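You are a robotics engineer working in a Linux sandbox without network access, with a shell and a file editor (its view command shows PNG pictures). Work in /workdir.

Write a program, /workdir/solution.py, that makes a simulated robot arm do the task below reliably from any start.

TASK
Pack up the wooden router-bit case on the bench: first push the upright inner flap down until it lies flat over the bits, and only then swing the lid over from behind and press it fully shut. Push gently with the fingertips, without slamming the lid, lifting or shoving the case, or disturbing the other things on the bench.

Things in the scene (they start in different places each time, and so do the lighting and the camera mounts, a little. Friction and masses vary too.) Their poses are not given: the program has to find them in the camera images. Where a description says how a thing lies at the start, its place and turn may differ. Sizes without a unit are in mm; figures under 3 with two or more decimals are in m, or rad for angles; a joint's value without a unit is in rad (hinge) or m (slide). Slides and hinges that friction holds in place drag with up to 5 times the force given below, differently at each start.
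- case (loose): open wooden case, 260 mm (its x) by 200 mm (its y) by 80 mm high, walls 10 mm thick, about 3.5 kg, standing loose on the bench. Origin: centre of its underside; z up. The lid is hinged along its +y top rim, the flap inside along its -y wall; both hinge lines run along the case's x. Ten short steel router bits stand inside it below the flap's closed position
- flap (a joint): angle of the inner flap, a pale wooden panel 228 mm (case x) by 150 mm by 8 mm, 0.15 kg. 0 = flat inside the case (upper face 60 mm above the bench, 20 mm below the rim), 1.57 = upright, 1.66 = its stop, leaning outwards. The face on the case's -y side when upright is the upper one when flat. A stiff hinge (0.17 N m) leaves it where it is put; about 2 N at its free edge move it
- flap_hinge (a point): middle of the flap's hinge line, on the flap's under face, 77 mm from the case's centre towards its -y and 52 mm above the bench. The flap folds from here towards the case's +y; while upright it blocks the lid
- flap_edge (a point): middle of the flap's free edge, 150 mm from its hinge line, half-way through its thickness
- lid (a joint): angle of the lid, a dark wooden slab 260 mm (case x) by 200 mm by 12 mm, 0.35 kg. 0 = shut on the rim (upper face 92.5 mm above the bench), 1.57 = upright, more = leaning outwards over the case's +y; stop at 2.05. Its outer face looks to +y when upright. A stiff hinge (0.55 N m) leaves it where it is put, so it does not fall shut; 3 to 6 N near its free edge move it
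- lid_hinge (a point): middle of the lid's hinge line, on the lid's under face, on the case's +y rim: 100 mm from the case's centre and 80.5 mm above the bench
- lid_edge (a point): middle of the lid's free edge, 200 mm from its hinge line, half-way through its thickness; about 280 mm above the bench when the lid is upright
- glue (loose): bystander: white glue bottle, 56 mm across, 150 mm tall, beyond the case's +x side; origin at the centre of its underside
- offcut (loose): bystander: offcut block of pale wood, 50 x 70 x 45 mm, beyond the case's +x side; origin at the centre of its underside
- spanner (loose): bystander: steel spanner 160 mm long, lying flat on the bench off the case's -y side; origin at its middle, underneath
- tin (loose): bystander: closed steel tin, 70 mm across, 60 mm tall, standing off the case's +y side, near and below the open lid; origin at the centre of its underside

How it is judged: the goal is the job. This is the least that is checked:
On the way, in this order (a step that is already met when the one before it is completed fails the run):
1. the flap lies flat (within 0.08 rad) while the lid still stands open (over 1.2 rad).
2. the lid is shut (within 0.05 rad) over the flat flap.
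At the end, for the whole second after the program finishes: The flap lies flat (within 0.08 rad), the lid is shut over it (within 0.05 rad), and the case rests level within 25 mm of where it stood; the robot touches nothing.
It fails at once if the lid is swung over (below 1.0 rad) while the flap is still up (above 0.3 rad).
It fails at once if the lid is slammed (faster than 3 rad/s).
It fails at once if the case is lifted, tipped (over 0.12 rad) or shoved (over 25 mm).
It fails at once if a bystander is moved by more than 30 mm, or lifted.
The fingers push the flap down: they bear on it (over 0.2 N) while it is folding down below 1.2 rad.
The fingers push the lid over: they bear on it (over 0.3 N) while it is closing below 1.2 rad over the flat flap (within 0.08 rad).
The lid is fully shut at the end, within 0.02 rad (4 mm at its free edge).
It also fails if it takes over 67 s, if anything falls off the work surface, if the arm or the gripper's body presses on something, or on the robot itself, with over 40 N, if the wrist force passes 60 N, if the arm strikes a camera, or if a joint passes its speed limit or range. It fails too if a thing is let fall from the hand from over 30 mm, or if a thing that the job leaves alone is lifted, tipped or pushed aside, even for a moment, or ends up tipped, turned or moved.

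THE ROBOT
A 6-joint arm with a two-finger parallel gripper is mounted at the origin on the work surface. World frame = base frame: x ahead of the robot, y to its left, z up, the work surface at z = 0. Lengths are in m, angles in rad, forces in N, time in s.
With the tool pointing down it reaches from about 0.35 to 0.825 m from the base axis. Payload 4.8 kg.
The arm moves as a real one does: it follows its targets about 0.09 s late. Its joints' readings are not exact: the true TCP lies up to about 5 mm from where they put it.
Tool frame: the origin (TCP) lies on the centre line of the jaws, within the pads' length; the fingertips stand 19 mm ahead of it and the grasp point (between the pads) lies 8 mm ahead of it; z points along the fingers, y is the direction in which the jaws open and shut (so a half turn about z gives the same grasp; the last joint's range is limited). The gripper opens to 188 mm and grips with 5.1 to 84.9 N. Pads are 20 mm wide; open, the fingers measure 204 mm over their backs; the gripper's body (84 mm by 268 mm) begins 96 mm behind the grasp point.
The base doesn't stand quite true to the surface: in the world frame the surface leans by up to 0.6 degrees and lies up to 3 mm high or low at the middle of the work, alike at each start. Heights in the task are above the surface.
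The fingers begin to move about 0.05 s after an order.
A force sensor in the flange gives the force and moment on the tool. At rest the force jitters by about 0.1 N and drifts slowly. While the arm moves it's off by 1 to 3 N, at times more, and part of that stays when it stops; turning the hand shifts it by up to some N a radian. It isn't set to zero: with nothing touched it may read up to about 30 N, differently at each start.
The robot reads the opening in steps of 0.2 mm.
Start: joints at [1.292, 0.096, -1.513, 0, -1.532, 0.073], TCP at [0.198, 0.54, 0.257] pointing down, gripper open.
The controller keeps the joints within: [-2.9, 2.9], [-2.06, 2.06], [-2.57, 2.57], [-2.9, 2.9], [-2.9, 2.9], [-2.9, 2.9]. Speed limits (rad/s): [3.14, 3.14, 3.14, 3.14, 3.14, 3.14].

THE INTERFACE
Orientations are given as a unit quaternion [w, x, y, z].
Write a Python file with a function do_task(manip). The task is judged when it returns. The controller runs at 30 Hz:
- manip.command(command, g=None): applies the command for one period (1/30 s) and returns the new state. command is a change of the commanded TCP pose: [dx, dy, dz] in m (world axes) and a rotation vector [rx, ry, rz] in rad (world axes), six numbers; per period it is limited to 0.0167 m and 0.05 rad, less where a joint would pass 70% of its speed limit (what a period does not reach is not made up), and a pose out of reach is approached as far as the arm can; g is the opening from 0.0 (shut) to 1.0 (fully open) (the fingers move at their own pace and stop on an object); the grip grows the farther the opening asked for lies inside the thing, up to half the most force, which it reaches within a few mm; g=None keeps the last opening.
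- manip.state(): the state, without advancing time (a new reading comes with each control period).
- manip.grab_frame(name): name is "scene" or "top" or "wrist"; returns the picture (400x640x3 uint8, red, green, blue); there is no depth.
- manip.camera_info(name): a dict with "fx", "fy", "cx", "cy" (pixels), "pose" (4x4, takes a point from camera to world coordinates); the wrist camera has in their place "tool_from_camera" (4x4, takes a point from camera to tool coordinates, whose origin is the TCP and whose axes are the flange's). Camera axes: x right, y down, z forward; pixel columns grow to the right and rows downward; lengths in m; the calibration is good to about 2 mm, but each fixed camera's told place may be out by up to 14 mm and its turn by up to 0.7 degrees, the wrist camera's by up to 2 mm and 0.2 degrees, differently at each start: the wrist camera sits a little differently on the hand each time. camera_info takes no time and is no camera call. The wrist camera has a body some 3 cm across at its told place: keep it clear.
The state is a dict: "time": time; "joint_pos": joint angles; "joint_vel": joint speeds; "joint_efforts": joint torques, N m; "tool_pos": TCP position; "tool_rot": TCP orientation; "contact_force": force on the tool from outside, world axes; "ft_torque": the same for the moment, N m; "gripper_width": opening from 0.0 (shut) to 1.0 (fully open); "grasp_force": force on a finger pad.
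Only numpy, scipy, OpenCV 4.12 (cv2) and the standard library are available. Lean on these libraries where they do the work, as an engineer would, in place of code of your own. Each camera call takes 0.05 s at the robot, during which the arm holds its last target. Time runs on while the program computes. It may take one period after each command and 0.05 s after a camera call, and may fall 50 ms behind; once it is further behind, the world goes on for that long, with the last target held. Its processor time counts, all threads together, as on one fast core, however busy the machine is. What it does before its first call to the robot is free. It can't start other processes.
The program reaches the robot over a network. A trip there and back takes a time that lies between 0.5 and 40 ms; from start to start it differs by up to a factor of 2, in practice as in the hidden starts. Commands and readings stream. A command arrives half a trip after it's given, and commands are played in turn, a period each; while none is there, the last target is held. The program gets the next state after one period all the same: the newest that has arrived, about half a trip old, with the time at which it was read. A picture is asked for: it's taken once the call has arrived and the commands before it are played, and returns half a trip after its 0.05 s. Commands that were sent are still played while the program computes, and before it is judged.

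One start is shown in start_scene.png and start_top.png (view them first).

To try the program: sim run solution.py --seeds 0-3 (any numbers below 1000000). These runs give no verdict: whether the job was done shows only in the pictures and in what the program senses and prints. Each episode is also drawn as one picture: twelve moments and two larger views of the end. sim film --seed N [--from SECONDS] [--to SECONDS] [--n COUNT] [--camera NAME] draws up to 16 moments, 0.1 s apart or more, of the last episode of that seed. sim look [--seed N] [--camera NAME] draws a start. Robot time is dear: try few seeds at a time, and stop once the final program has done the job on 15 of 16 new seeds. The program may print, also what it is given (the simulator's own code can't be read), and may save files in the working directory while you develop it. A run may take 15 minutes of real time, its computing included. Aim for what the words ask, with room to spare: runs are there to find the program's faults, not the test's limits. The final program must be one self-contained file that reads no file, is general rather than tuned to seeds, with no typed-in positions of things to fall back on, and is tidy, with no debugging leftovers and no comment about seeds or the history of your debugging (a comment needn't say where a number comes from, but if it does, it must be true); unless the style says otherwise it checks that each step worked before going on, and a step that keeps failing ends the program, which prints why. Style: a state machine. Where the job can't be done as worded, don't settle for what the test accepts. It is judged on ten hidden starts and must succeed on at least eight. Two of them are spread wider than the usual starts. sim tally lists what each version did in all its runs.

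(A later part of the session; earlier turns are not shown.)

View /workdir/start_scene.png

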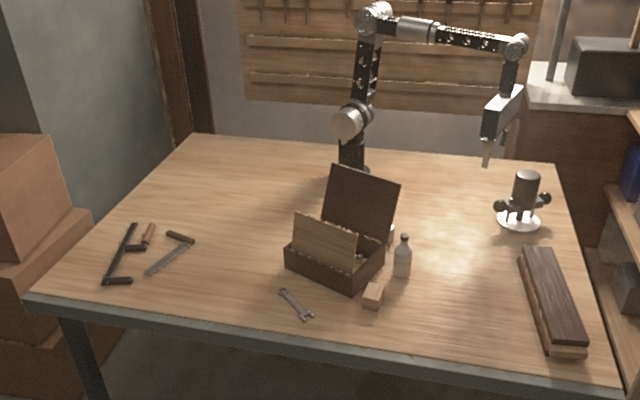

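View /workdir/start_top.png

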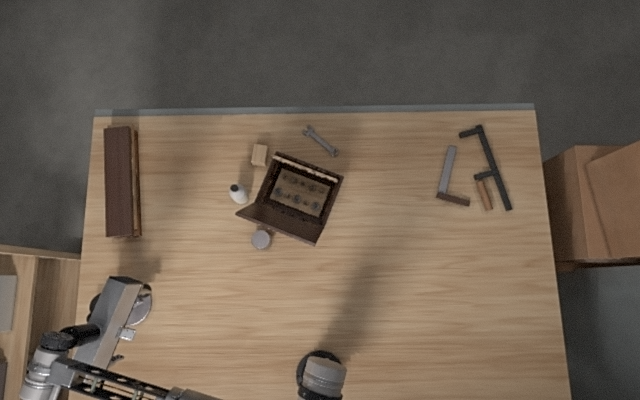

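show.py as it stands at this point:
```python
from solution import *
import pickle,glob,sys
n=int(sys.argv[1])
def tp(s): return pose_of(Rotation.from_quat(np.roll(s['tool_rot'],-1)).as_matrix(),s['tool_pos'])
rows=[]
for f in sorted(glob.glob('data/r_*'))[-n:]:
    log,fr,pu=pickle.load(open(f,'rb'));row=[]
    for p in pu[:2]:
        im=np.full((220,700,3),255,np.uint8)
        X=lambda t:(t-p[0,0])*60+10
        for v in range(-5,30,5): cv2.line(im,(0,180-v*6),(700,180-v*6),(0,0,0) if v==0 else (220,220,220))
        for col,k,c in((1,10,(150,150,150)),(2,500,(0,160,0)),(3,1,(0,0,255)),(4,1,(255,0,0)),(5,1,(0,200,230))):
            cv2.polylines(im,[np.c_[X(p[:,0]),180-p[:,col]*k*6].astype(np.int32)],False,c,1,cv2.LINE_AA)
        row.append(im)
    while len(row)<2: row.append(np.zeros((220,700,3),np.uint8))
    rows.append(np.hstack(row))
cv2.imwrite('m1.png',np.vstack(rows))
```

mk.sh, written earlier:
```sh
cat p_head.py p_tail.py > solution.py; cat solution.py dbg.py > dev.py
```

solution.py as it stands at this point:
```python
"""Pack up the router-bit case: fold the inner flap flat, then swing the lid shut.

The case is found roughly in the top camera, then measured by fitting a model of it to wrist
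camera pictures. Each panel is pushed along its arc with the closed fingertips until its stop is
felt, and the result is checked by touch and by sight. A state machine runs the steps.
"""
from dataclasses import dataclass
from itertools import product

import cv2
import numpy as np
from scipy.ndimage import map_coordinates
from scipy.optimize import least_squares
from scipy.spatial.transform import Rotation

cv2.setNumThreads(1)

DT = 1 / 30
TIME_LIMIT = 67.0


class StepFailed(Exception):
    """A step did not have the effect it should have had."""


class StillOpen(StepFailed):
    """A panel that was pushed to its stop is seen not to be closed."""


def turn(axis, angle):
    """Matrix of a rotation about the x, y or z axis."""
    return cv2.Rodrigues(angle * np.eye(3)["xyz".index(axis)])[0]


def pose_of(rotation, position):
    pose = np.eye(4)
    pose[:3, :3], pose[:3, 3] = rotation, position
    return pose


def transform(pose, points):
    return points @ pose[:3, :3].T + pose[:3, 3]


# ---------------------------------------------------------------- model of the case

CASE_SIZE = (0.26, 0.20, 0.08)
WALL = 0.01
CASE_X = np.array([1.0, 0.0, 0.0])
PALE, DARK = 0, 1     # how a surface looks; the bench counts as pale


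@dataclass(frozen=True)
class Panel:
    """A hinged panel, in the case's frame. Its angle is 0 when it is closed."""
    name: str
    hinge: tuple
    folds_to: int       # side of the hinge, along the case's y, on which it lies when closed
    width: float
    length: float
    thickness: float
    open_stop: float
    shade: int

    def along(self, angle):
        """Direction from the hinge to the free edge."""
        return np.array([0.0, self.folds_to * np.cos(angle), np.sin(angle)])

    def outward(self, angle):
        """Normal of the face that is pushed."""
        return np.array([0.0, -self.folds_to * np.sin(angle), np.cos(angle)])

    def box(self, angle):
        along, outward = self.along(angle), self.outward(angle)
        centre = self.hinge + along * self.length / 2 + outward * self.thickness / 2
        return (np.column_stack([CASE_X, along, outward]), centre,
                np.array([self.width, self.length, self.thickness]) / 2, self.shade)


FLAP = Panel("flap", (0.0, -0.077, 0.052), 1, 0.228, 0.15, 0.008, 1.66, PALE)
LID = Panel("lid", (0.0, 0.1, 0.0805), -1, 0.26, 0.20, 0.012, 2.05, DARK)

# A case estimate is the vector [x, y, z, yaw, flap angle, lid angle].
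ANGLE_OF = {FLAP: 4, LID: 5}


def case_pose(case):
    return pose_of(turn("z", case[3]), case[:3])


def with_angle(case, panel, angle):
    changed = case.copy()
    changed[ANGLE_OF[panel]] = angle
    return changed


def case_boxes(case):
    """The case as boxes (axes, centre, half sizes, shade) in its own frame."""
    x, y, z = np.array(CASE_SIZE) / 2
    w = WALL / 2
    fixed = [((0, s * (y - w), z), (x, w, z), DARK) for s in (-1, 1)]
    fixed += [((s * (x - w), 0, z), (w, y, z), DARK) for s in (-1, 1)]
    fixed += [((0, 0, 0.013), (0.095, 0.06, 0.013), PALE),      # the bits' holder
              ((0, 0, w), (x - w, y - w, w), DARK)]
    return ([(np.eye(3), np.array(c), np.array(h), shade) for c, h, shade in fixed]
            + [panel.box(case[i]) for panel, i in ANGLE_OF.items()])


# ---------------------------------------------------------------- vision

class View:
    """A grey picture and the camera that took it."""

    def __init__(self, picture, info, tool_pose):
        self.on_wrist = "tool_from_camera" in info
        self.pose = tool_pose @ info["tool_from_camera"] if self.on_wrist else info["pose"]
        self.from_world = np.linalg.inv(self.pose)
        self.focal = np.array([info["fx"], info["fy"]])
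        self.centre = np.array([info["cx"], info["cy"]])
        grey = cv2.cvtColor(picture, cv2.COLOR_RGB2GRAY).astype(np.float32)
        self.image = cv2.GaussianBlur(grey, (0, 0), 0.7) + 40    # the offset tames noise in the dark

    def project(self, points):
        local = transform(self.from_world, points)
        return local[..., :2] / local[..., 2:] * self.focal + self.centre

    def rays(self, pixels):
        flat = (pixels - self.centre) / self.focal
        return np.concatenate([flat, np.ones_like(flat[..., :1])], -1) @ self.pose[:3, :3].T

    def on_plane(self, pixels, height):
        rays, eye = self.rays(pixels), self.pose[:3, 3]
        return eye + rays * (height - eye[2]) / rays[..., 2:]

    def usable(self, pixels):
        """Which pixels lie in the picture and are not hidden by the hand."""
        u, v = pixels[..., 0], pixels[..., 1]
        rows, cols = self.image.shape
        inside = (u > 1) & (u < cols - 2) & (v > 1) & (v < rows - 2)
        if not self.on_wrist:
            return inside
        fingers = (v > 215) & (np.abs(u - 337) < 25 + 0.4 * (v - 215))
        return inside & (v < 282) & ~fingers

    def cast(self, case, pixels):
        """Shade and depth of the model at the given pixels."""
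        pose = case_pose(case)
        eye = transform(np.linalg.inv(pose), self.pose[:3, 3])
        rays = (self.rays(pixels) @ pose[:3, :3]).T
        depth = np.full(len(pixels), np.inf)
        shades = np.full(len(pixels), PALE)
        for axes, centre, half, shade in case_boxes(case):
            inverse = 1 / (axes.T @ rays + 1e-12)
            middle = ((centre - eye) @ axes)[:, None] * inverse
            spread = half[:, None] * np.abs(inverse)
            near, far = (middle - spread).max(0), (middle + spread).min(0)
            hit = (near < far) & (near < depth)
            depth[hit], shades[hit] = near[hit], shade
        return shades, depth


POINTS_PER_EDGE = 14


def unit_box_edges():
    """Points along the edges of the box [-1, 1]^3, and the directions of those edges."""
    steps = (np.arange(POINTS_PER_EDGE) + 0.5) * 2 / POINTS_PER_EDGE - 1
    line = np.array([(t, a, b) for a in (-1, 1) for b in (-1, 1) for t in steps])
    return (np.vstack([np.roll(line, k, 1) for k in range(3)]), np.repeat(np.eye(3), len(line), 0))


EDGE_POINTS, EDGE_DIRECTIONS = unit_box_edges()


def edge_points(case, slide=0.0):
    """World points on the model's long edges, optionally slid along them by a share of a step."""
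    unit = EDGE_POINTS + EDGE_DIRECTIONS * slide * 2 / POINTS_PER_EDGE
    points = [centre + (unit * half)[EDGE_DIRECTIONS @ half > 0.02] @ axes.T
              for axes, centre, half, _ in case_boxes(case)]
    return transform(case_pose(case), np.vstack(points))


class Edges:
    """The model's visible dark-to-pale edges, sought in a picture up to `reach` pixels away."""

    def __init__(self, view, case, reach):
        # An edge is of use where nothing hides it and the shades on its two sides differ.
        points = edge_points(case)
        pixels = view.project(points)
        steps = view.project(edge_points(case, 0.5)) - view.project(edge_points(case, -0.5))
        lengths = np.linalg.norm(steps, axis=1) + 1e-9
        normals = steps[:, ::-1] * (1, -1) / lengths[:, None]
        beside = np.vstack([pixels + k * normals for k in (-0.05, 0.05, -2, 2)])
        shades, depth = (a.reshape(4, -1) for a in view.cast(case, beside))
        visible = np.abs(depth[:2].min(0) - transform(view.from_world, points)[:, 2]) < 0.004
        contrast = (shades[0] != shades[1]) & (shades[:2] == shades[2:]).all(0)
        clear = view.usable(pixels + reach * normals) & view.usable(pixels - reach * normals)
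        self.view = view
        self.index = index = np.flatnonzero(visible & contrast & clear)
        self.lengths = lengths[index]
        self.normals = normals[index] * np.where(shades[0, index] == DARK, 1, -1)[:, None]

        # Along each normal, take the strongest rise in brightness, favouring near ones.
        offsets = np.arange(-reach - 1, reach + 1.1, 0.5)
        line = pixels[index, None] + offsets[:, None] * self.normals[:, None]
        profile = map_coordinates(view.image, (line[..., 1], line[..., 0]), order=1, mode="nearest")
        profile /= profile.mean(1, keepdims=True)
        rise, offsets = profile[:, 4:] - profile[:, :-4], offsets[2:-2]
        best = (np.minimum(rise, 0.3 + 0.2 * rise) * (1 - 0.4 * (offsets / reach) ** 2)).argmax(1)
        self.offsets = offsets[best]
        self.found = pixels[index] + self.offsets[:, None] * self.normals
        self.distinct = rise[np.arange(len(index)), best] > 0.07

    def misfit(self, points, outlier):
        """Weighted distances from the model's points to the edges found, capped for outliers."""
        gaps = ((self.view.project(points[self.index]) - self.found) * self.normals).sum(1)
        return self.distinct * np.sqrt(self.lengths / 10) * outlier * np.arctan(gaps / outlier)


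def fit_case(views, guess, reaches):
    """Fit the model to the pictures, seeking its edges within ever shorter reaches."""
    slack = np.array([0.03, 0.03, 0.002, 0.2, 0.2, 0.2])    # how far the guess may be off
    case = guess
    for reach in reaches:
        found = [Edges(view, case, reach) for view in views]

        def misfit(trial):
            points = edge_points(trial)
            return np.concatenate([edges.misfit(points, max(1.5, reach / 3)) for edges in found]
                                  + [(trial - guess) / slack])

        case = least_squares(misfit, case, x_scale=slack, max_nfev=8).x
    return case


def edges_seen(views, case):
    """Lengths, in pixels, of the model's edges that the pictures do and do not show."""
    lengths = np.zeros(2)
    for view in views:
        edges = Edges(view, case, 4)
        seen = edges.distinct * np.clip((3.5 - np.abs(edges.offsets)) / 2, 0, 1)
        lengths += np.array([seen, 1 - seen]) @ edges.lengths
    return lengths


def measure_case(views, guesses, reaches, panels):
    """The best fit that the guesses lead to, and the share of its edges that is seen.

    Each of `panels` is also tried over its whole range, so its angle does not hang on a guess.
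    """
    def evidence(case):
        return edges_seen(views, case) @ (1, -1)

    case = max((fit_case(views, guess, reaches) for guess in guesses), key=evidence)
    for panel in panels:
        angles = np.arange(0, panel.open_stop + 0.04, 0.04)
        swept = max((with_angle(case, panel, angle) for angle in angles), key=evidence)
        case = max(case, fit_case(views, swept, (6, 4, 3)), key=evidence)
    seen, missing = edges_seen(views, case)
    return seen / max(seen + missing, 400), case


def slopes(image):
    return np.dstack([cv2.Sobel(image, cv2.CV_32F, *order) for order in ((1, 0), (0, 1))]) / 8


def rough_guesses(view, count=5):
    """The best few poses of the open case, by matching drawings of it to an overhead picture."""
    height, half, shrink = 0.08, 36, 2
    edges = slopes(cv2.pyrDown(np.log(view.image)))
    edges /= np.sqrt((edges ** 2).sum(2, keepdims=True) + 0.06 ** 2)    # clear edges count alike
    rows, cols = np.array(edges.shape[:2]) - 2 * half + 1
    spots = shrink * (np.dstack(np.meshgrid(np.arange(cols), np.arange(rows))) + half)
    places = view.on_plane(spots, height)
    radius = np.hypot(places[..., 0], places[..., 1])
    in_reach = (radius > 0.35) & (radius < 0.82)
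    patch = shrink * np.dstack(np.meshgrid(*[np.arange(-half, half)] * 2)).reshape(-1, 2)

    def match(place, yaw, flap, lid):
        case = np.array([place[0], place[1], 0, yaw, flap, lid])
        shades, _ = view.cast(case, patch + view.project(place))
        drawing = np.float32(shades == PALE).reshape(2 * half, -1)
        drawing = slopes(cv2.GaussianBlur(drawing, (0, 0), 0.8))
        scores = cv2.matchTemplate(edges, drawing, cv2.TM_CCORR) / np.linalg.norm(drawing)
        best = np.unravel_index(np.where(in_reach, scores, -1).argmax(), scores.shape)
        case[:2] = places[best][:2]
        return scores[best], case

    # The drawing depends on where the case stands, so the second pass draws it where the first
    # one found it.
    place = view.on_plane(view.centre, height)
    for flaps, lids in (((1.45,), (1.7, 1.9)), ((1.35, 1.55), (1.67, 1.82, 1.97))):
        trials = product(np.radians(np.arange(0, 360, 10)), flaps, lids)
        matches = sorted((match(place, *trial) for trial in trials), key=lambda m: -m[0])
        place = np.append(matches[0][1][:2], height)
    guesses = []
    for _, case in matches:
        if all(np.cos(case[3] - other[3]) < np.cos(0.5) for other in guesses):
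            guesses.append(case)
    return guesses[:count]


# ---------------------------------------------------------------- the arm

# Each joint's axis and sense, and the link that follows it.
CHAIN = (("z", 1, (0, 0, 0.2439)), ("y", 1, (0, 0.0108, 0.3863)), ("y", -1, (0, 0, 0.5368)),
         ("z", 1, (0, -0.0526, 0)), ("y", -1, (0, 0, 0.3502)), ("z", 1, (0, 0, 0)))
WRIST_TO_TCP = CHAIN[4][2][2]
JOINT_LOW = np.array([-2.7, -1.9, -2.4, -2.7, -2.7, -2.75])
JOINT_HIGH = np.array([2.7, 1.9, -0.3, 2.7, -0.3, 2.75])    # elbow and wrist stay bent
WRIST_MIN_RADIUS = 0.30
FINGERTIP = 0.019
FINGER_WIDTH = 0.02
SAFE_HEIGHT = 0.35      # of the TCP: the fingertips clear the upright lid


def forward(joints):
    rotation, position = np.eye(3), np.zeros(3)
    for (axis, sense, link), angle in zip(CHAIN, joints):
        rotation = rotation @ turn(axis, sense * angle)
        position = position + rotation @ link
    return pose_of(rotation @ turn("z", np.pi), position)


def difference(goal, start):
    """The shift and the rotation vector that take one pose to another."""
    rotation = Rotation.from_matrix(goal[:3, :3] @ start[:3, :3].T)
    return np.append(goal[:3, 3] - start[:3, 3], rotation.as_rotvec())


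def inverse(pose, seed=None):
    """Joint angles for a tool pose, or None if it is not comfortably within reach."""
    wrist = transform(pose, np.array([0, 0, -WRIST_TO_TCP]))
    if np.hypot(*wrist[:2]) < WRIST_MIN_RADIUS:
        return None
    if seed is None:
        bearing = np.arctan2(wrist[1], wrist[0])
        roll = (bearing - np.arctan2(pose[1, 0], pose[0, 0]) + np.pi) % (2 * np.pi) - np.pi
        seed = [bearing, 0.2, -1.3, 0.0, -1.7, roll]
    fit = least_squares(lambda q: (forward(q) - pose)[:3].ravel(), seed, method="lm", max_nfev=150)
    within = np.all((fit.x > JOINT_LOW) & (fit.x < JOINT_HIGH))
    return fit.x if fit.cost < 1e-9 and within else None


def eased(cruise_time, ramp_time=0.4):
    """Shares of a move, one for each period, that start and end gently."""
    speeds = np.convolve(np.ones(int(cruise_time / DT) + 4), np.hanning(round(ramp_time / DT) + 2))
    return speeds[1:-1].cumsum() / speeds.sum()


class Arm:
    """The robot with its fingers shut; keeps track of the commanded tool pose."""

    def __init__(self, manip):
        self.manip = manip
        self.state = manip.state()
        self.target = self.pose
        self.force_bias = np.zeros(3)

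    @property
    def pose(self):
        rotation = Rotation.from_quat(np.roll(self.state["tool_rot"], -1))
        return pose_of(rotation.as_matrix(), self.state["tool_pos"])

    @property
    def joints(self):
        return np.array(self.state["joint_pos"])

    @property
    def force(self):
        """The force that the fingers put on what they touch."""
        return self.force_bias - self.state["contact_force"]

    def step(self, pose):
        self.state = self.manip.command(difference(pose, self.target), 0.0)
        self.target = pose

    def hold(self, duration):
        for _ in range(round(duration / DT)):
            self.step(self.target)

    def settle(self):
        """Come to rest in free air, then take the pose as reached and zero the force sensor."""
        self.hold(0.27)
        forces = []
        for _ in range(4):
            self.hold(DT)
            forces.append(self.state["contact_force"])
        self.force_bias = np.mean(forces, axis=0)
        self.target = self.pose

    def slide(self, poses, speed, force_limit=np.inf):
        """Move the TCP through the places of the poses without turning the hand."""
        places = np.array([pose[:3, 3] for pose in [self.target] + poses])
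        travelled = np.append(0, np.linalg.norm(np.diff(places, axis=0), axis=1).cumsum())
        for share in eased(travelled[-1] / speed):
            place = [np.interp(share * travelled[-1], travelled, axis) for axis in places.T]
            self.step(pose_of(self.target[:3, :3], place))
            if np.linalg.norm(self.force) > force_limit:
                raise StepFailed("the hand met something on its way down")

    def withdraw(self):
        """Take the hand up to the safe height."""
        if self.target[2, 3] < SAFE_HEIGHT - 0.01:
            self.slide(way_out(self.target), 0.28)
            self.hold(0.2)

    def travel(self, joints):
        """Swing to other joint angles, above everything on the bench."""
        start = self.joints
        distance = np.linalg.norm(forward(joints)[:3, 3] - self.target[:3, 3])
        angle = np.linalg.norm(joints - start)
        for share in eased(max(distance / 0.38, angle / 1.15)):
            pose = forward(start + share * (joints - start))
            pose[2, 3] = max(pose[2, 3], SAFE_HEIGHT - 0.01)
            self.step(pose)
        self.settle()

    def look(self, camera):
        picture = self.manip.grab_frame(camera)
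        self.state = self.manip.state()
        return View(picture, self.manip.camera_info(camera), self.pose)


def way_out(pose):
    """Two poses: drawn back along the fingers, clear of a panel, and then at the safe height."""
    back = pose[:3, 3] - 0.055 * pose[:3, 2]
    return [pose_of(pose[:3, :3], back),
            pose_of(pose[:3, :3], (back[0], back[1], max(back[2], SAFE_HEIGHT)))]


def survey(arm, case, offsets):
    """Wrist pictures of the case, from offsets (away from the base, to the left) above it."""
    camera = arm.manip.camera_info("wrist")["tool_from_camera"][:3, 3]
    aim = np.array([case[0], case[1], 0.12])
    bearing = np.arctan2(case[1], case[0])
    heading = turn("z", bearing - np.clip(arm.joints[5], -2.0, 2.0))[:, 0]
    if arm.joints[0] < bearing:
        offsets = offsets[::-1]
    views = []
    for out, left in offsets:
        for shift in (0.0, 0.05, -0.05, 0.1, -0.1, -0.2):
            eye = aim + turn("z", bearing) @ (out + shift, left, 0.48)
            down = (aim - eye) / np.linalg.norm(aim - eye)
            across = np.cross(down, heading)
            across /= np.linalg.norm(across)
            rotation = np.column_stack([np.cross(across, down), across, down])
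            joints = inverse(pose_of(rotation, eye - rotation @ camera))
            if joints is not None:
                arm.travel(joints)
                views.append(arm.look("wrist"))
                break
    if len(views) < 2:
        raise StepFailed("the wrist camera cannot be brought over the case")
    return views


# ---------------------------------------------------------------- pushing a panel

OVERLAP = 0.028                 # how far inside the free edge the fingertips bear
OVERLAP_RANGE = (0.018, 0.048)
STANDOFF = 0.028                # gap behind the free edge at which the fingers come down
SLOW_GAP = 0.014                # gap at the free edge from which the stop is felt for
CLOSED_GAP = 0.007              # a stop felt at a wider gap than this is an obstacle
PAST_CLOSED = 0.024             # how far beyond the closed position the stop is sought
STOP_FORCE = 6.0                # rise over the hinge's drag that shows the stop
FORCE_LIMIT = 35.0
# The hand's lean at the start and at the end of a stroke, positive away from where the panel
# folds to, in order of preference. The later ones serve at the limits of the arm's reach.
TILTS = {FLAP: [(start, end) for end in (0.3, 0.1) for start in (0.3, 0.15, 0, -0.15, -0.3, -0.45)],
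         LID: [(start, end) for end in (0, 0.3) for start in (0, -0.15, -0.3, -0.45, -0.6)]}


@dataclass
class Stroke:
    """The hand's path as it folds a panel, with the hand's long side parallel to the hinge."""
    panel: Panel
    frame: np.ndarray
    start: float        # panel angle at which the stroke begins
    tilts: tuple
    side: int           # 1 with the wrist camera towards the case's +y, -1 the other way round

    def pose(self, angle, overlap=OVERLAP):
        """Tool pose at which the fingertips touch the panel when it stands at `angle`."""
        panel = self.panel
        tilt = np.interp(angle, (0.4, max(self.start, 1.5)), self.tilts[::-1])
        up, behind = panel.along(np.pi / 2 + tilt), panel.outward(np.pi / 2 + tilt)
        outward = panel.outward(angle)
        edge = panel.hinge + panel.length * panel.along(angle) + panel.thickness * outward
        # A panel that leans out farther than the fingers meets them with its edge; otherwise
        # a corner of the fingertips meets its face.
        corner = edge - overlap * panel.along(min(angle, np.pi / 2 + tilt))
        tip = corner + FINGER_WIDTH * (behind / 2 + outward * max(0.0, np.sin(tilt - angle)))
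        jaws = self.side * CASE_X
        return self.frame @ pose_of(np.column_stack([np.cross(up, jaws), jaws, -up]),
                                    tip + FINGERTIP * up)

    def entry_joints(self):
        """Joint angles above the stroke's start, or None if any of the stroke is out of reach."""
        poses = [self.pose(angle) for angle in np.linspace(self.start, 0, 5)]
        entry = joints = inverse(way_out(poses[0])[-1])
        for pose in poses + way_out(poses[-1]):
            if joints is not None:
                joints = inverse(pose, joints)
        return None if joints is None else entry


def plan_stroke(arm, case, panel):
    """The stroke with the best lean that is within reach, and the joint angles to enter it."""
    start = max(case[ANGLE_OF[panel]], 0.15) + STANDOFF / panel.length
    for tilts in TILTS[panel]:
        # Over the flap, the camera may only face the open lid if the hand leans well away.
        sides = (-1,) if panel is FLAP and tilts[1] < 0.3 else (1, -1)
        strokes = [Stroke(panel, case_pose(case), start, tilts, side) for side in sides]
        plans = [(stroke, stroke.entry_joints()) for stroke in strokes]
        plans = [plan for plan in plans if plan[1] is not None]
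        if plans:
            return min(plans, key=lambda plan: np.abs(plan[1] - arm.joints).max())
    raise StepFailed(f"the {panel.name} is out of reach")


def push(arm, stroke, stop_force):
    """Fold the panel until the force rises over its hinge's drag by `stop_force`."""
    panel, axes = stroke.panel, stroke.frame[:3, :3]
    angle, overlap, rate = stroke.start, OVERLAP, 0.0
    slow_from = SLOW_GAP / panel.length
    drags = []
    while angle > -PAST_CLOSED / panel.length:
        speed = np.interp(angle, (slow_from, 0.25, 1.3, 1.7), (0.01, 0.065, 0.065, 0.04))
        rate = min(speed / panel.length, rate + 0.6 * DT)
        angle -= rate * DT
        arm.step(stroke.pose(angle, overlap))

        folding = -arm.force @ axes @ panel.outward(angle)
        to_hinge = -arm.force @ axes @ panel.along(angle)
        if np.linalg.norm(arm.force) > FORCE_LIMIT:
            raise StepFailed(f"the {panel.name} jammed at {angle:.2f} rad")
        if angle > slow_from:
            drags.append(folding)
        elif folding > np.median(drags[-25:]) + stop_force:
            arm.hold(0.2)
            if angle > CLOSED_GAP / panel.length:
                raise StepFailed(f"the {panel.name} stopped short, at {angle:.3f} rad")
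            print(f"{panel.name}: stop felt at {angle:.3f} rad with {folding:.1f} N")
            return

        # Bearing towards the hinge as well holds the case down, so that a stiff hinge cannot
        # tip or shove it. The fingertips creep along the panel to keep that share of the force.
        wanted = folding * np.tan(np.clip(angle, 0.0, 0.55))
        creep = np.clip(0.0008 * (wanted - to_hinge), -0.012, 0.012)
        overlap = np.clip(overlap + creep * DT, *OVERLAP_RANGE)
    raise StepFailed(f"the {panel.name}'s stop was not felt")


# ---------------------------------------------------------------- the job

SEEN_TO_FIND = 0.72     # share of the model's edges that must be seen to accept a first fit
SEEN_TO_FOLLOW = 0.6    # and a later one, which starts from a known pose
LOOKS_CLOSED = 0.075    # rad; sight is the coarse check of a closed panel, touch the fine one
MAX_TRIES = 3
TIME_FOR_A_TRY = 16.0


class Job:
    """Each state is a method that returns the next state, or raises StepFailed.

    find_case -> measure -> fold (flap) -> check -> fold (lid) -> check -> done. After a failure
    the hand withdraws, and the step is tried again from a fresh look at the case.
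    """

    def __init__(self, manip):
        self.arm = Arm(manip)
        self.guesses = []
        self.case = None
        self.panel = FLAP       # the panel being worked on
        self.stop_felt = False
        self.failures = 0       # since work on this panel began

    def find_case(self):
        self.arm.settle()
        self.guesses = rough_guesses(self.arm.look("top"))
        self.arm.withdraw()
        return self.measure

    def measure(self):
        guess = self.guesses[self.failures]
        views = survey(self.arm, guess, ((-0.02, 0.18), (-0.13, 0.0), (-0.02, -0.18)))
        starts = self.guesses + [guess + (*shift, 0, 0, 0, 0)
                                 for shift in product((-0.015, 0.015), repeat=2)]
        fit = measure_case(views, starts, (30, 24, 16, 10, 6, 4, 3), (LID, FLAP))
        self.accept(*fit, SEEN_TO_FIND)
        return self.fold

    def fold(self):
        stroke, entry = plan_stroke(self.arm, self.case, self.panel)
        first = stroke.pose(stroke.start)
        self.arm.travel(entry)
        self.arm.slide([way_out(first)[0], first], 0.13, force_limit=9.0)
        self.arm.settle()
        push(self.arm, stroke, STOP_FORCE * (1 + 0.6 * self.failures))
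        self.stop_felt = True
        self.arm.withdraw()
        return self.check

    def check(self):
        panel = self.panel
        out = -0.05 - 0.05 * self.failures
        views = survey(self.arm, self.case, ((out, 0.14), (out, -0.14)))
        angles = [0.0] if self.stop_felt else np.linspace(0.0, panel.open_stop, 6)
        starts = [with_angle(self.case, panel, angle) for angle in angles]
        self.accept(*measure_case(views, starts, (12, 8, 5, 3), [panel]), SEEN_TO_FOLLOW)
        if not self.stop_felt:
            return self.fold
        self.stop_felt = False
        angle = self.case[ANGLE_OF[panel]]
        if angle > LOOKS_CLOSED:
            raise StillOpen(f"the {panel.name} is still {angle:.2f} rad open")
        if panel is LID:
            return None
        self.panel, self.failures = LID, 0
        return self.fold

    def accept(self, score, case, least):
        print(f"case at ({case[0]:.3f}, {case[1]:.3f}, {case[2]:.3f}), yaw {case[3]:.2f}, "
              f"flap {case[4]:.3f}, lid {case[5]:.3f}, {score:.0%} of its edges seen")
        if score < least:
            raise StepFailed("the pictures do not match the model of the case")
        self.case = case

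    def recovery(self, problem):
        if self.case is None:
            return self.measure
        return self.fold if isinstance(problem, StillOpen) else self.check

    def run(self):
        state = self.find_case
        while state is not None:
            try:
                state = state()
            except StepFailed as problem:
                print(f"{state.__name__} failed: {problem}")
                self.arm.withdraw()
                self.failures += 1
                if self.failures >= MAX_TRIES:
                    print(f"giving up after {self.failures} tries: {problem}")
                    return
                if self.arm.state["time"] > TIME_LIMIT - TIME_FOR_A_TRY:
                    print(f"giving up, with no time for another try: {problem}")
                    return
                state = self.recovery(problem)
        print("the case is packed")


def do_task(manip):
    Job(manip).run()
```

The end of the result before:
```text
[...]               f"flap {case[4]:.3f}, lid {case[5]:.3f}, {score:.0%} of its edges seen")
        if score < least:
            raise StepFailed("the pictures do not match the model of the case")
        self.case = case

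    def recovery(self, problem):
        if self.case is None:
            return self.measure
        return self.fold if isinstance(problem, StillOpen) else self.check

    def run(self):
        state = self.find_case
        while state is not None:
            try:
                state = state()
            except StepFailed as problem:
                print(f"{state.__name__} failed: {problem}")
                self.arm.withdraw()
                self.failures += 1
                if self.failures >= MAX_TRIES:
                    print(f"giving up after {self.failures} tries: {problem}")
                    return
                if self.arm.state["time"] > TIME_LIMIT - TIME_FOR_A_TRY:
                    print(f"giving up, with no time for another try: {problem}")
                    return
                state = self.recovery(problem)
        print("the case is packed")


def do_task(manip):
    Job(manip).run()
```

```bash
cd /workdir; python3 - <<'E'
s=open('p_head.py').read()
s=s.replace("+ 40    # the offset tames noise in the dark","+ 40   # the offset tames noise in the dark").replace("PALE, DARK = 0, 1     #","PALE, DARK = 0, 1       #").replace("            inverse = 1 /","            per_unit = 1 /").replace("[:, None] * inverse","[:, None] * per_unit").replace("np.abs(inverse)","np.abs(per_unit)")
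open('p_head.py','w').write(s)
E
sh mk.sh; cat > t9.py <<'E'
from solution import *
import pickle,glob
fr=pickle.load(open(sorted(glob.glob('data/p_*'))[0],'rb'))[1]
class A:
    class manip:
        camera_info=staticmethod(lambda n:fr[2][2])
    def travel(s,j): s.joints=j
    def look(s,c): return 1
for r in (.4,.45,.55,.7,.75,.8):
    o=[]
    for j in (-2.7,-1,0,1,2.7):
      for offs in (((-0.02, 0.18), (-0.13, 0.0), (-0.02, -0.18)),((-.05,.14),(-.05,-.14))):
        a=A();a.joints=np.array([0,0,-1,0,-1,j])
        try:o.append(len(survey(a,np.array([r,0]),offs)))
        except StepFailed:o.append(0)
    print(r,o)
E
python3 t9.py; sim run solution.py --seeds 201,212,216,220,240
```

```text
0.4 [3, 2, 3, 2, 2, 2, 3, 2, 3, 2]
0.45 [3, 2, 3, 2, 3, 2, 3, 2, 3, 2]
0.55 [3, 2, 3, 2, 3, 2, 3, 2, 3, 2]
0.7 [3, 2, 3, 2, 3, 2, 3, 2, 3, 2]
0.75 [3, 2, 3, 2, 3, 2, 3, 2, 3, 2]
0.8 [3, 2, 3, 2, 3, 2, 3, 2, 3, 2]
seed 201: ran (43.67 s, 3.47 s of it while the program computed)
  peaks (forces smoothed over 0.04 s; joint_speed as a share of its limit): {'wrist_N': 9.59, 'joint_speed': 0.29}
  printed:
    case at (0.668, 0.038, 0.001), yaw 0.41, flap 1.333, lid 1.669, 93% of its edges seen
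    flap: stop felt at -0.025 rad with 8.2 N
    case at (0.667, 0.039, 0.000), yaw 0.41, flap 0.016, lid 1.670, 97% of its edges seen
    lid: stop felt at -0.016 rad with 6.9 N
    case at (0.667, 0.039, -0.001), yaw 0.41, flap 0.016, lid -0.004, 93% of its edges seen
    the case is packed
seed 212: ran (45.23 s, 3.34 s of it while the program computed)
  peaks (forces smoothed over 0.04 s; joint_speed as a share of its limit): {'wrist_N': 12.24, 'joint_speed': 0.32}
  printed:
    case at (0.587, -0.137, -0.001), yaw 5.48, flap 1.418, lid 1.764, 97% of its edges seen
    flap: stop felt at -0.021 rad with 8.6 N
    case at (0.588, -0.140, -0.001), yaw 5.48, flap -0.003, lid 1.766, 97% of its edges seen
    lid: stop felt at -0.020 rad with 10.2 N
    case at (0.589, -0.140, -0.002), yaw 5.48, flap -0.003, lid 0.004, 95% of its edges seen
    the case is packed
seed 216: ran (44.57 s, 3.45 s of it while the program computed)
  peaks (forces smoothed over 0.04 s; joint_speed as a share of its limit): {'wrist_N': 14.84, 'joint_speed': 0.27}
  printed:
    case at (0.604, 0.026, 0.001), yaw 5.52, flap 1.406, lid 1.669, 92% of its edges seen
    flap: stop felt at -0.037 rad with 11.5 N
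    case at (0.605, 0.028, 0.000), yaw 5.52, flap -0.003, lid 1.673, 91% of its edges seen
    lid: stop felt at -0.015 rad with 10.6 N
    case at (0.605, 0.028, -0.002), yaw 5.53, flap -0.003, lid 0.018, 80% of its edges seen
    the case is packed
seed 220: ran (46.81 s, 3.38 s of it while the program computed)
  peaks (forces smoothed over 0.04 s; joint_speed as a share of its limit): {'wrist_N': 16.15, 'joint_speed': 0.22}
  printed:
    case at (0.559, -0.156, -0.002), yaw 1.68, flap 1.378, lid 1.846, 96% of its edges seen
    flap: stop felt at -0.091 rad with 12.8 N
    case at (0.560, -0.156, -0.003), yaw 1.68, flap 0.011, lid 1.845, 97% of its edges seen
    lid: stop felt at -0.007 rad with 10.0 N
    case at (0.560, -0.156, -0.003), yaw 1.67, flap 0.011, lid 0.002, 93% of its edges seen
    the case is packed
seed 240: ran (46.51 s, 3.51 s of it while the program computed)
  peaks (forces smoothed over 0.04 s; joint_speed as a share of its limit): {'wrist_N': 12.38, 'joint_speed': 0.23}
  printed:
    case at (0.536, -0.205, -0.003), yaw 1.44, flap 1.612, lid 1.817, 98% of its edges seen
    flap: stop felt at -0.013 rad with 9.0 N
    case at (0.537, -0.206, -0.003), yaw 1.44, flap 0.010, lid 1.816, 99% of its edges seen
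    lid: stop felt at -0.011 rad with 10.3 N
    case at (0.538, -0.206, -0.003), yaw 1.43, flap 0.010, lid -0.002, 94% of its edges seen
    the case is packed
seed 201 drawn, picture: /workdir/pics/film_16_201.png
seed 212 drawn, picture: /workdir/pics/film_16_212.png
seed 216 drawn, picture: /workdir/pics/film_16_216.png
seed 220 drawn, picture: /workdir/pics/film_16_220.png
seed 240 drawn, picture: /workdir/pics/film_16_240.png
5 run
```

```bash
cd /workdir; cat dev.py > tilt.py; echo "TILTS={FLAP:[(-0.3,0.1)],LID:[(-0.45,0.3)]}" >> tilt.py; sim run tilt.py --seeds 9; python3 show.py 1; sim run solution.py --seeds 5000-5010
```

View /workdir/m1.png

```text
seed 9: ran (48.43 s, 3.4 s of it while the program computed)
  peaks (forces smoothed over 0.04 s; joint_speed as a share of its limit): {'wrist_N': 15.71, 'joint_speed': 0.33}
  printed:
    case at (0.650, -0.056, -0.001), yaw 3.11, flap 1.553, lid 1.987, 97% of its edges seen
    t=14.9 tilt (-0.3, 0.1) -1 q [ 0.    0.32 -1.38  0.31 -1.44 -1.57]
    flap: stop felt at -0.119 rad with 11.8 N
      end force [  7.6  -0.6 -13.7]
    case at (0.653, -0.052, 0.001), yaw 3.11, flap 0.007, lid 1.990, 97% of its edges seen
    t=31.6 tilt (-0.45, 0.3) -1 q [-0.14  0.34 -1.38 -0.45 -1.4  -1.61]
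    lid: stop felt at -0.026 rad with 10.0 N
      end force [ -2.    0.8 -12.3]
    case at (0.653, -0.053, -0.000), yaw 3.11, flap 0.007, lid -0.002, 94% of its edges seen
    the case is packed
seed 9 drawn, picture: /workdir/pics/film_17_9.png
1 run
seed 5000: ran (46.38 s, 3.41 s of it while the program computed)
  peaks (forces smoothed over 0.04 s; joint_speed as a share of its limit): {'wrist_N': 12.54, 'joint_speed': 0.22}
  printed:
    case at (0.574, -0.160, -0.003), yaw 1.06, flap 1.529, lid 1.864, 93% of its edges seen
    flap: stop felt at -0.016 rad with 11.1 N
    case at (0.574, -0.160, -0.003), yaw 1.06, flap 0.008, lid 1.867, 96% of its edges seen
    lid: stop felt at -0.003 rad with 9.9 N
    case at (0.574, -0.160, -0.003), yaw 1.06, flap 0.008, lid -0.009, 93% of its edges seen
    the case is packed
seed 5001: ran (45.51 s, 3.51 s of it while the program computed)
  peaks (forces smoothed over 0.04 s; joint_speed as a share of its limit): {'wrist_N': 12.44, 'joint_speed': 0.21}
  printed:
    case at (0.633, 0.065, 0.000), yaw 2.57, flap 1.376, lid 1.940, 89% of its edges seen
    flap: stop felt at -0.027 rad with 8.5 N
    case at (0.635, 0.066, 0.000), yaw 2.57, flap 0.005, lid 1.942, 89% of its edges seen
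    lid: stop felt at -0.006 rad with 10.4 N
    case at (0.635, 0.066, -0.000), yaw 2.57, flap 0.005, lid -0.001, 78% of its edges seen
    the case is packed
seed 5002: ran (43.52 s, 3.46 s of it while the program computed)
  peaks (forces smoothed over 0.04 s; joint_speed as a share of its limit): {'wrist_N': 13.09, 'joint_speed': 0.28}
  printed:
    case at (0.552, 0.089, 0.000), yaw 0.71, flap 1.563, lid 1.613, 91% of its edges seen
    flap: stop felt at -0.010 rad with 7.6 N
    case at (0.550, 0.089, -0.001), yaw 0.70, flap 0.015, lid 1.614, 93% of its edges seen
    lid: stop felt at -0.003 rad with 10.5 N
    case at (0.550, 0.089, -0.000), yaw 0.70, flap 0.015, lid -0.011, 90% of its edges seen
    the case is packed
seed 5003: ran (45.4 s, 3.47 s of it while the program computed)
  peaks (forces smoothed over 0.04 s; joint_speed as a share of its limit): {'wrist_N': 16.67, 'joint_speed': 0.29}
  printed:
    case at (0.541, -0.066, -0.000), yaw 5.47, flap 1.401, lid 1.740, 89% of its edges seen
    flap: stop felt at -0.053 rad with 12.0 N
    case at (0.543, -0.067, -0.000), yaw 5.47, flap -0.010, lid 1.736, 88% of its edges seen
    lid: stop felt at -0.016 rad with 10.8 N
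    case at (0.542, -0.067, 0.001), yaw 5.47, flap -0.010, lid -0.014, 66% of its edges seen
    the case is packed
seed 5004: ran (45.98 s, 3.48 s of it while the program computed)
  peaks (forces smoothed over 0.04 s; joint_speed as a share of its limit): {'wrist_N': 15.8, 'joint_speed': 0.22}
  printed:
    case at (0.575, -0.039, -0.000), yaw 1.45, flap 1.426, lid 1.644, 96% of its edges seen
    flap: stop felt at -0.100 rad with 13.1 N
    case at (0.575, -0.039, 0.000), yaw 1.45, flap -0.003, lid 1.641, 98% of its edges seen
    lid: stop felt at -0.020 rad with 10.4 N
    case at (0.576, -0.039, -0.001), yaw 1.45, flap -0.003, lid -0.002, 100% of its edges seen
    the case is packed
seed 5005: ran (44.83 s, 3.43 s of it while the program computed)
  peaks (forces smoothed over 0.04 s; joint_speed as a share of its limit): {'wrist_N': 12.02, 'joint_speed': 0.21}
  printed:
    case at (0.616, 0.100, 0.001), yaw 2.31, flap 1.524, lid 1.710, 98% of its edges seen
    flap: stop felt at -0.030 rad with 8.9 N
    case at (0.617, 0.100, 0.001), yaw 2.31, flap 0.005, lid 1.708, 99% of its edges seen
    lid: stop felt at -0.009 rad with 9.9 N
    case at (0.617, 0.101, 0.001), yaw 2.31, flap 0.005, lid 0.003, 95% of its edges seen
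    the case is packed
seed 5006: ran (44.65 s, 3.42 s of it while the program computed)
  peaks (forces smoothed over 0.04 s; joint_speed as a share of its limit): {'wrist_N': 12.48, 'joint_speed': 0.31}
  printed:
    case at (0.569, 0.023, 0.001), yaw 5.69, flap 1.448, lid 1.742, 96% of its edges seen
    flap: stop felt at -0.022 rad with 7.9 N
    case at (0.571, 0.022, 0.000), yaw 5.70, flap 0.005, lid 1.743, 98% of its edges seen
    lid: stop felt at -0.013 rad with 10.1 N
    case at (0.572, 0.022, -0.000), yaw 5.70, flap 0.005, lid -0.005, 92% of its edges seen
    the case is packed
seed 5007: ran (46.43 s, 3.35 s of it while the program computed)
  peaks (forces smoothed over 0.04 s; joint_speed as a share of its limit): {'wrist_N': 13.97, 'joint_speed': 0.22}
  printed:
    case at (0.568, -0.124, -0.001), yaw 0.71, flap 1.642, lid 1.790, 97% of its edges seen
    flap: stop felt at -0.027 rad with 10.9 N
    case at (0.568, -0.126, -0.002), yaw 0.70, flap 0.003, lid 1.796, 95% of its edges seen
    lid: stop felt at -0.011 rad with 10.3 N
    case at (0.569, -0.125, 0.001), yaw 0.70, flap 0.003, lid -0.036, 96% of its edges seen
    the case is packed
seed 5008: ran (44.92 s, 3.4 s of it while the program computed)
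  peaks (forces smoothed over 0.04 s; joint_speed as a share of its limit): {'wrist_N': 16.52, 'joint_speed': 0.22}
  printed:
    case at (0.481, -0.140, -0.002), yaw 3.14, flap 1.432, lid 1.673, 87% of its edges seen
    flap: stop felt at -0.067 rad with 13.6 N
    case at (0.482, -0.138, -0.001), yaw 3.13, flap -0.003, lid 1.681, 93% of its edges seen
    lid: stop felt at -0.006 rad with 10.2 N
    case at (0.483, -0.137, -0.002), yaw 3.14, flap -0.003, lid -0.004, 87% of its edges seen
    the case is packed
seed 5009: ran (47.66 s, 3.39 s of it while the program computed)
  peaks (forces smoothed over 0.04 s; joint_speed as a share of its limit): {'wrist_N': 13.07, 'joint_speed': 0.26}
  printed:
    case at (0.548, 0.021, -0.000), yaw 3.97, flap 1.582, lid 1.952, 93% of its edges seen
    flap: stop felt at -0.018 rad with 10.3 N
    case at (0.545, 0.020, 0.002), yaw 3.98, flap -0.023, lid 1.961, 91% of its edges seen
    lid: stop felt at -0.016 rad with 8.0 N
    case at (0.546, 0.020, -0.002), yaw 3.98, flap -0.023, lid 0.014, 82% of its edges seen
    the case is packed
seed 5010: ran (45.23 s, 3.33 s of it while the program computed)
  peaks (forces smoothed over 0.04 s; joint_speed as a share of its limit): {'wrist_N': 11.95, 'joint_speed': 0.26}
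  printed:
    case at (0.506, -0.161, -0.001), yaw 0.36, flap 1.577, lid 1.734, 98% of its edges seen
    flap: stop felt at -0.022 rad with 7.7 N
    case at (0.507, -0.160, -0.002), yaw 0.36, flap 0.007, lid 1.735, 97% of its edges seen
    lid: stop felt at -0.014 rad with 10.2 N
    case at (0.507, -0.160, 0.000), yaw 0.36, flap 0.007, lid -0.024, 99% of its edges seen
    the case is packed
seed 5000 drawn, picture: /workdir/pics/film_28_5000.png
seed 5001 drawn, picture: /workdir/pics/film_28_5001.png
seed 5002 drawn, picture: /workdir/pics/film_28_5002.png
seed 5003 drawn, picture: /workdir/pics/film_28_5003.png
seed 5004 drawn, picture: /workdir/pics/film_28_5004.png
seed 5005 drawn, picture: /workdir/pics/film_28_5005.png
seed 5006 drawn, picture: /workdir/pics/film_28_5006.png
seed 5007 drawn, picture: /workdir/pics/film_28_5007.png
seed 5008 drawn, picture: /workdir/pics/film_28_5008.png
seed 5009 drawn, picture: /workdir/pics/film_28_5009.png
seed 5010 drawn, picture: /workdir/pics/film_28_5010.png
11 run
```

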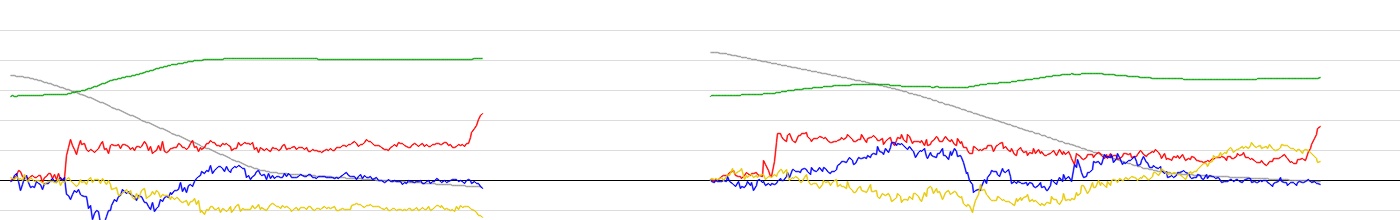

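```bash
cd /workdir; python3 - <<'E'
import cv2,glob,numpy as np
fs=sorted(glob.glob('pics/film_16_*'))+sorted(glob.glob('pics/film_28_*'));o=[]
for f in fs:
    im=cv2.imread(f);a=im[0:225,0:300][75:200,80:230];b=im[450:675,900:1200][75:200,80:230]
    r=lambda x:cv2.resize(x,(240,200),interpolation=cv2.INTER_CUBIC)
    o.append(cv2.putText(np.hstack([r(a),r(b),r(cv2.convertScaleAbs(cv2.absdiff(a,b),alpha=3)),r(im[675:1000,110:500])]),f[13:-4],(2,14),0,.5,(255,255,255)))
cv2.imwrite('m1.png',np.vstack([np.hstack(o[i:i+2]) for i in range(0,16,2)]))
E
sim tally; grep -n -i "seed\|debug\|open(" solution.py
```

View /workdir/m1.png

```text
version 1, probe.py: 1 runs, on seeds 0; peak wrist force 4 N, highest fall 0 mm, largest shift of a thing to be left alone 0 mm
version 2, dev.py: 2 runs, on seeds 0-1; peak wrist force 13 N, highest fall 0 mm, largest shift of a thing to be left alone 0 mm
version 3, dev.py: 4 runs, on seeds 6,8-9,11; peak wrist force 16 N, highest fall 0 mm, largest shift of a thing to be left alone 0 mm
version 4, dev.py: 2 runs, on seeds 125,136; peak wrist force 15 N, highest fall 0 mm, largest shift of a thing to be left alone 0 mm
version 5, fault.py: 1 runs, on seeds 129; peak wrist force 16 N, highest fall 0 mm, largest shift of a thing to be left alone 0 mm
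version 6, fault.py: 1 runs, on seeds 129; peak wrist force 17 N, highest fall 0 mm, largest shift of a thing to be left alone 0 mm
version 7, solution.py as it stands: 16 runs, on seeds 201,212,216,220,240,5000-5010; peak wrist force 17 N, highest fall 0 mm, largest shift of a thing to be left alone 0 mm
version 8, tilt.py: 1 runs, on seeds 9; peak wrist force 16 N, highest fall 0 mm, largest shift of a thing to be left alone 0 mm
26:class StillOpen(StepFailed):
331:def inverse(pose, seed=None):
336:    if seed is None:
339:        seed = [bearing, 0.2, -1.3, 0.0, -1.7, roll]
340:    fit = least_squares(lambda q: (forward(q) - pose)[:3].ravel(), seed, method="lm", max_nfev=150)
617:            raise StillOpen(f"the {panel.name} is still {angle:.2f} rad open")
```

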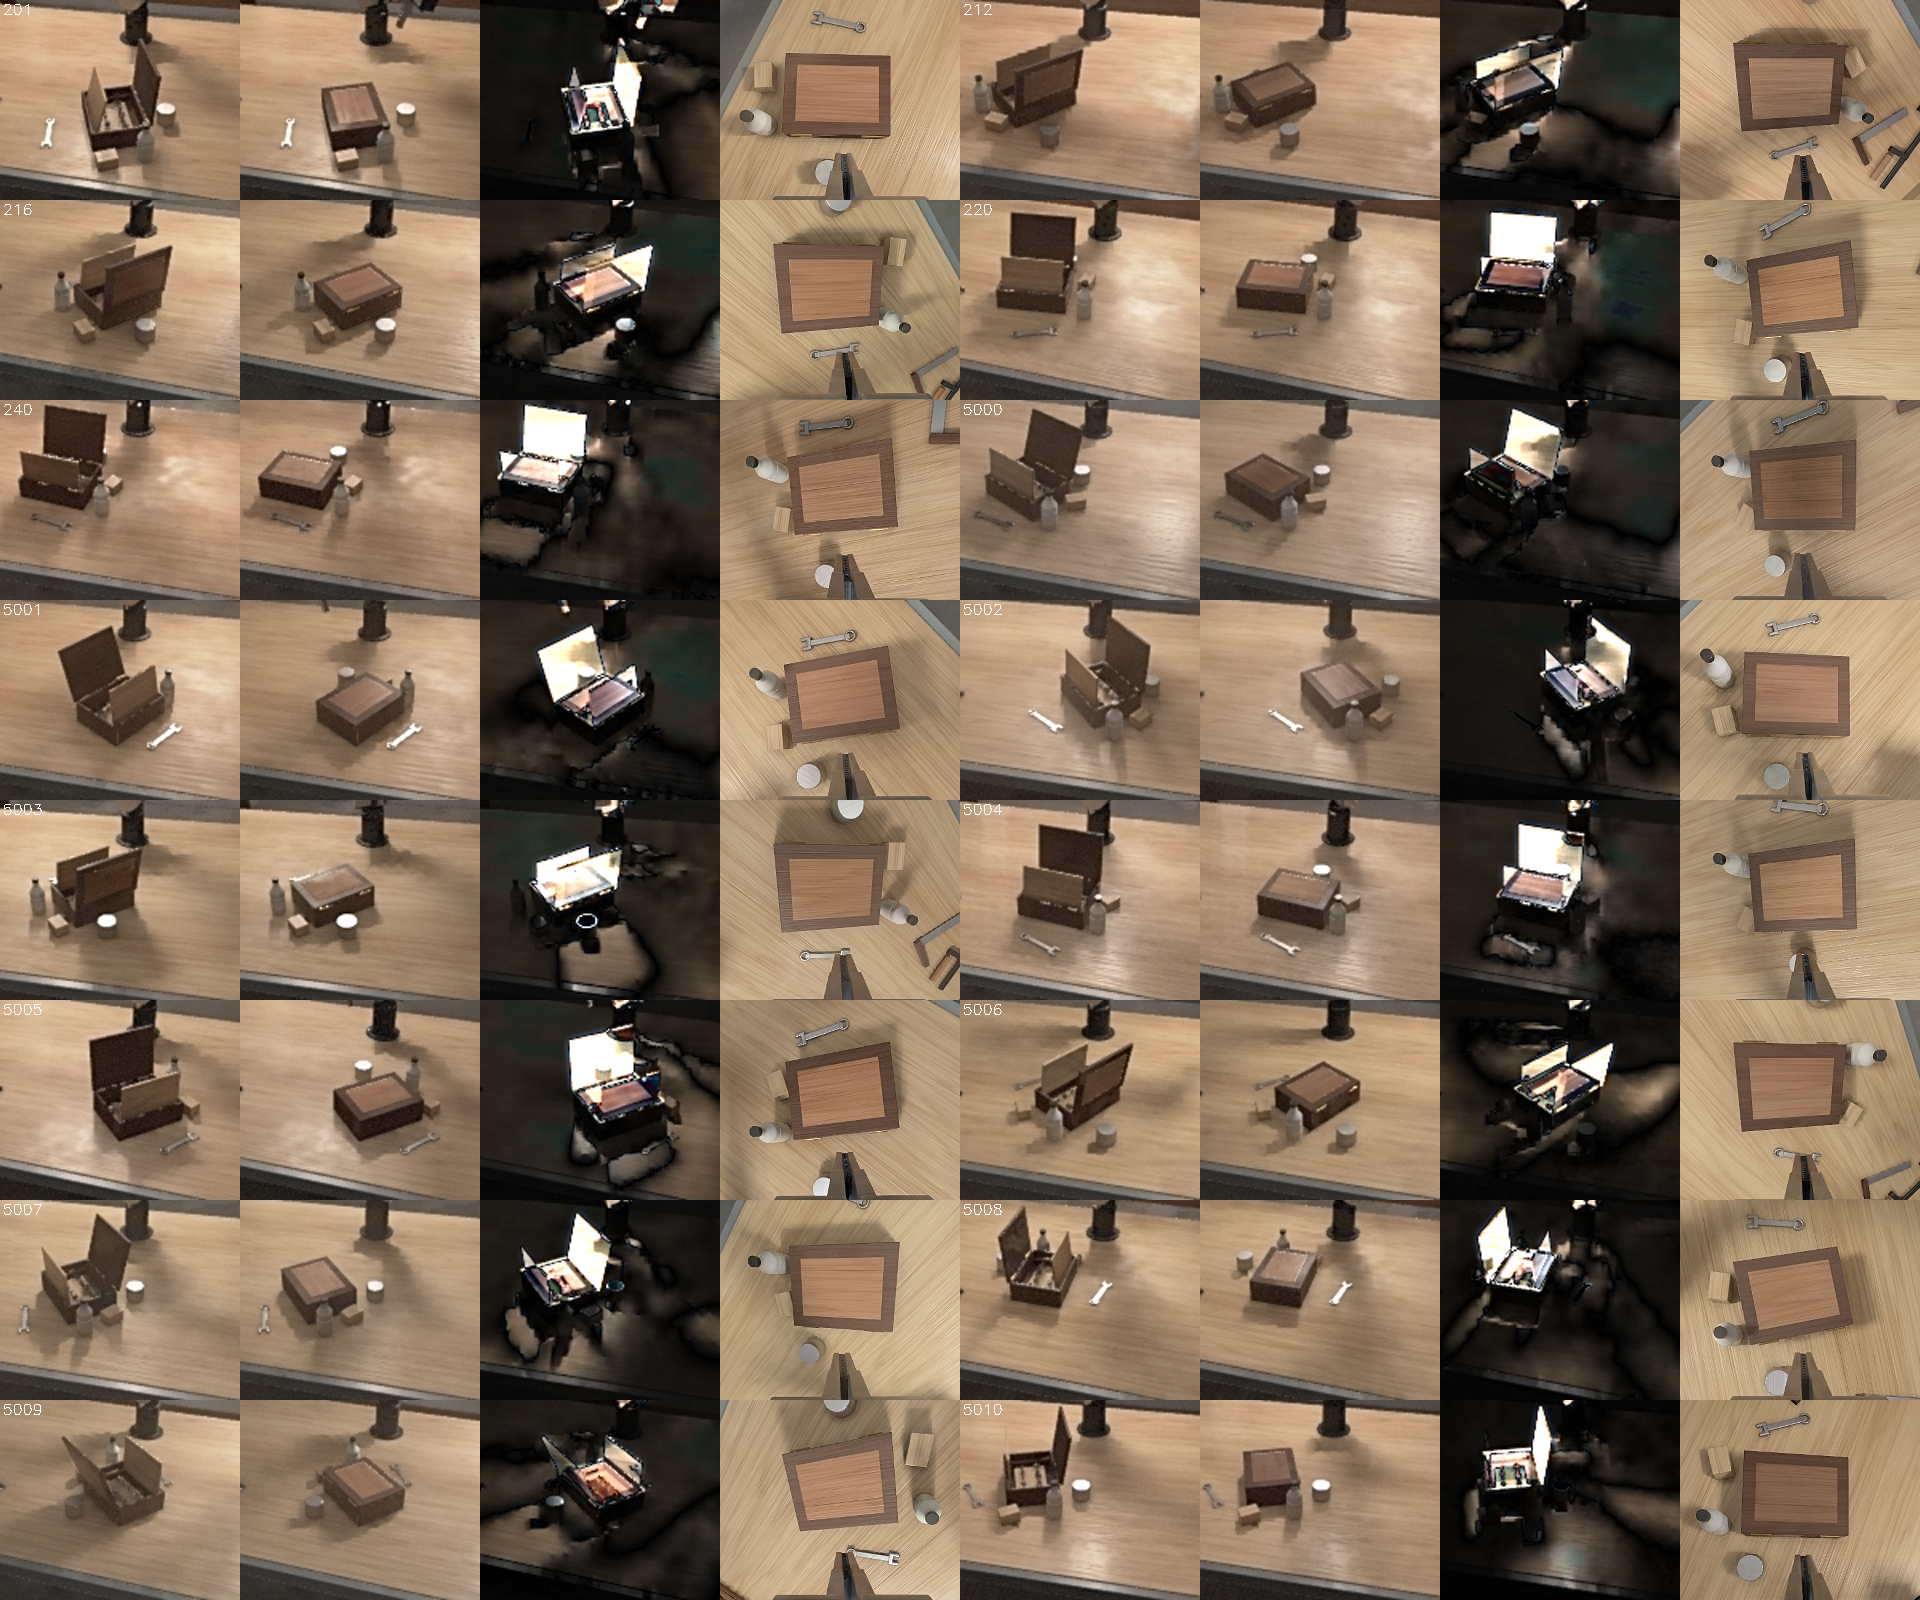

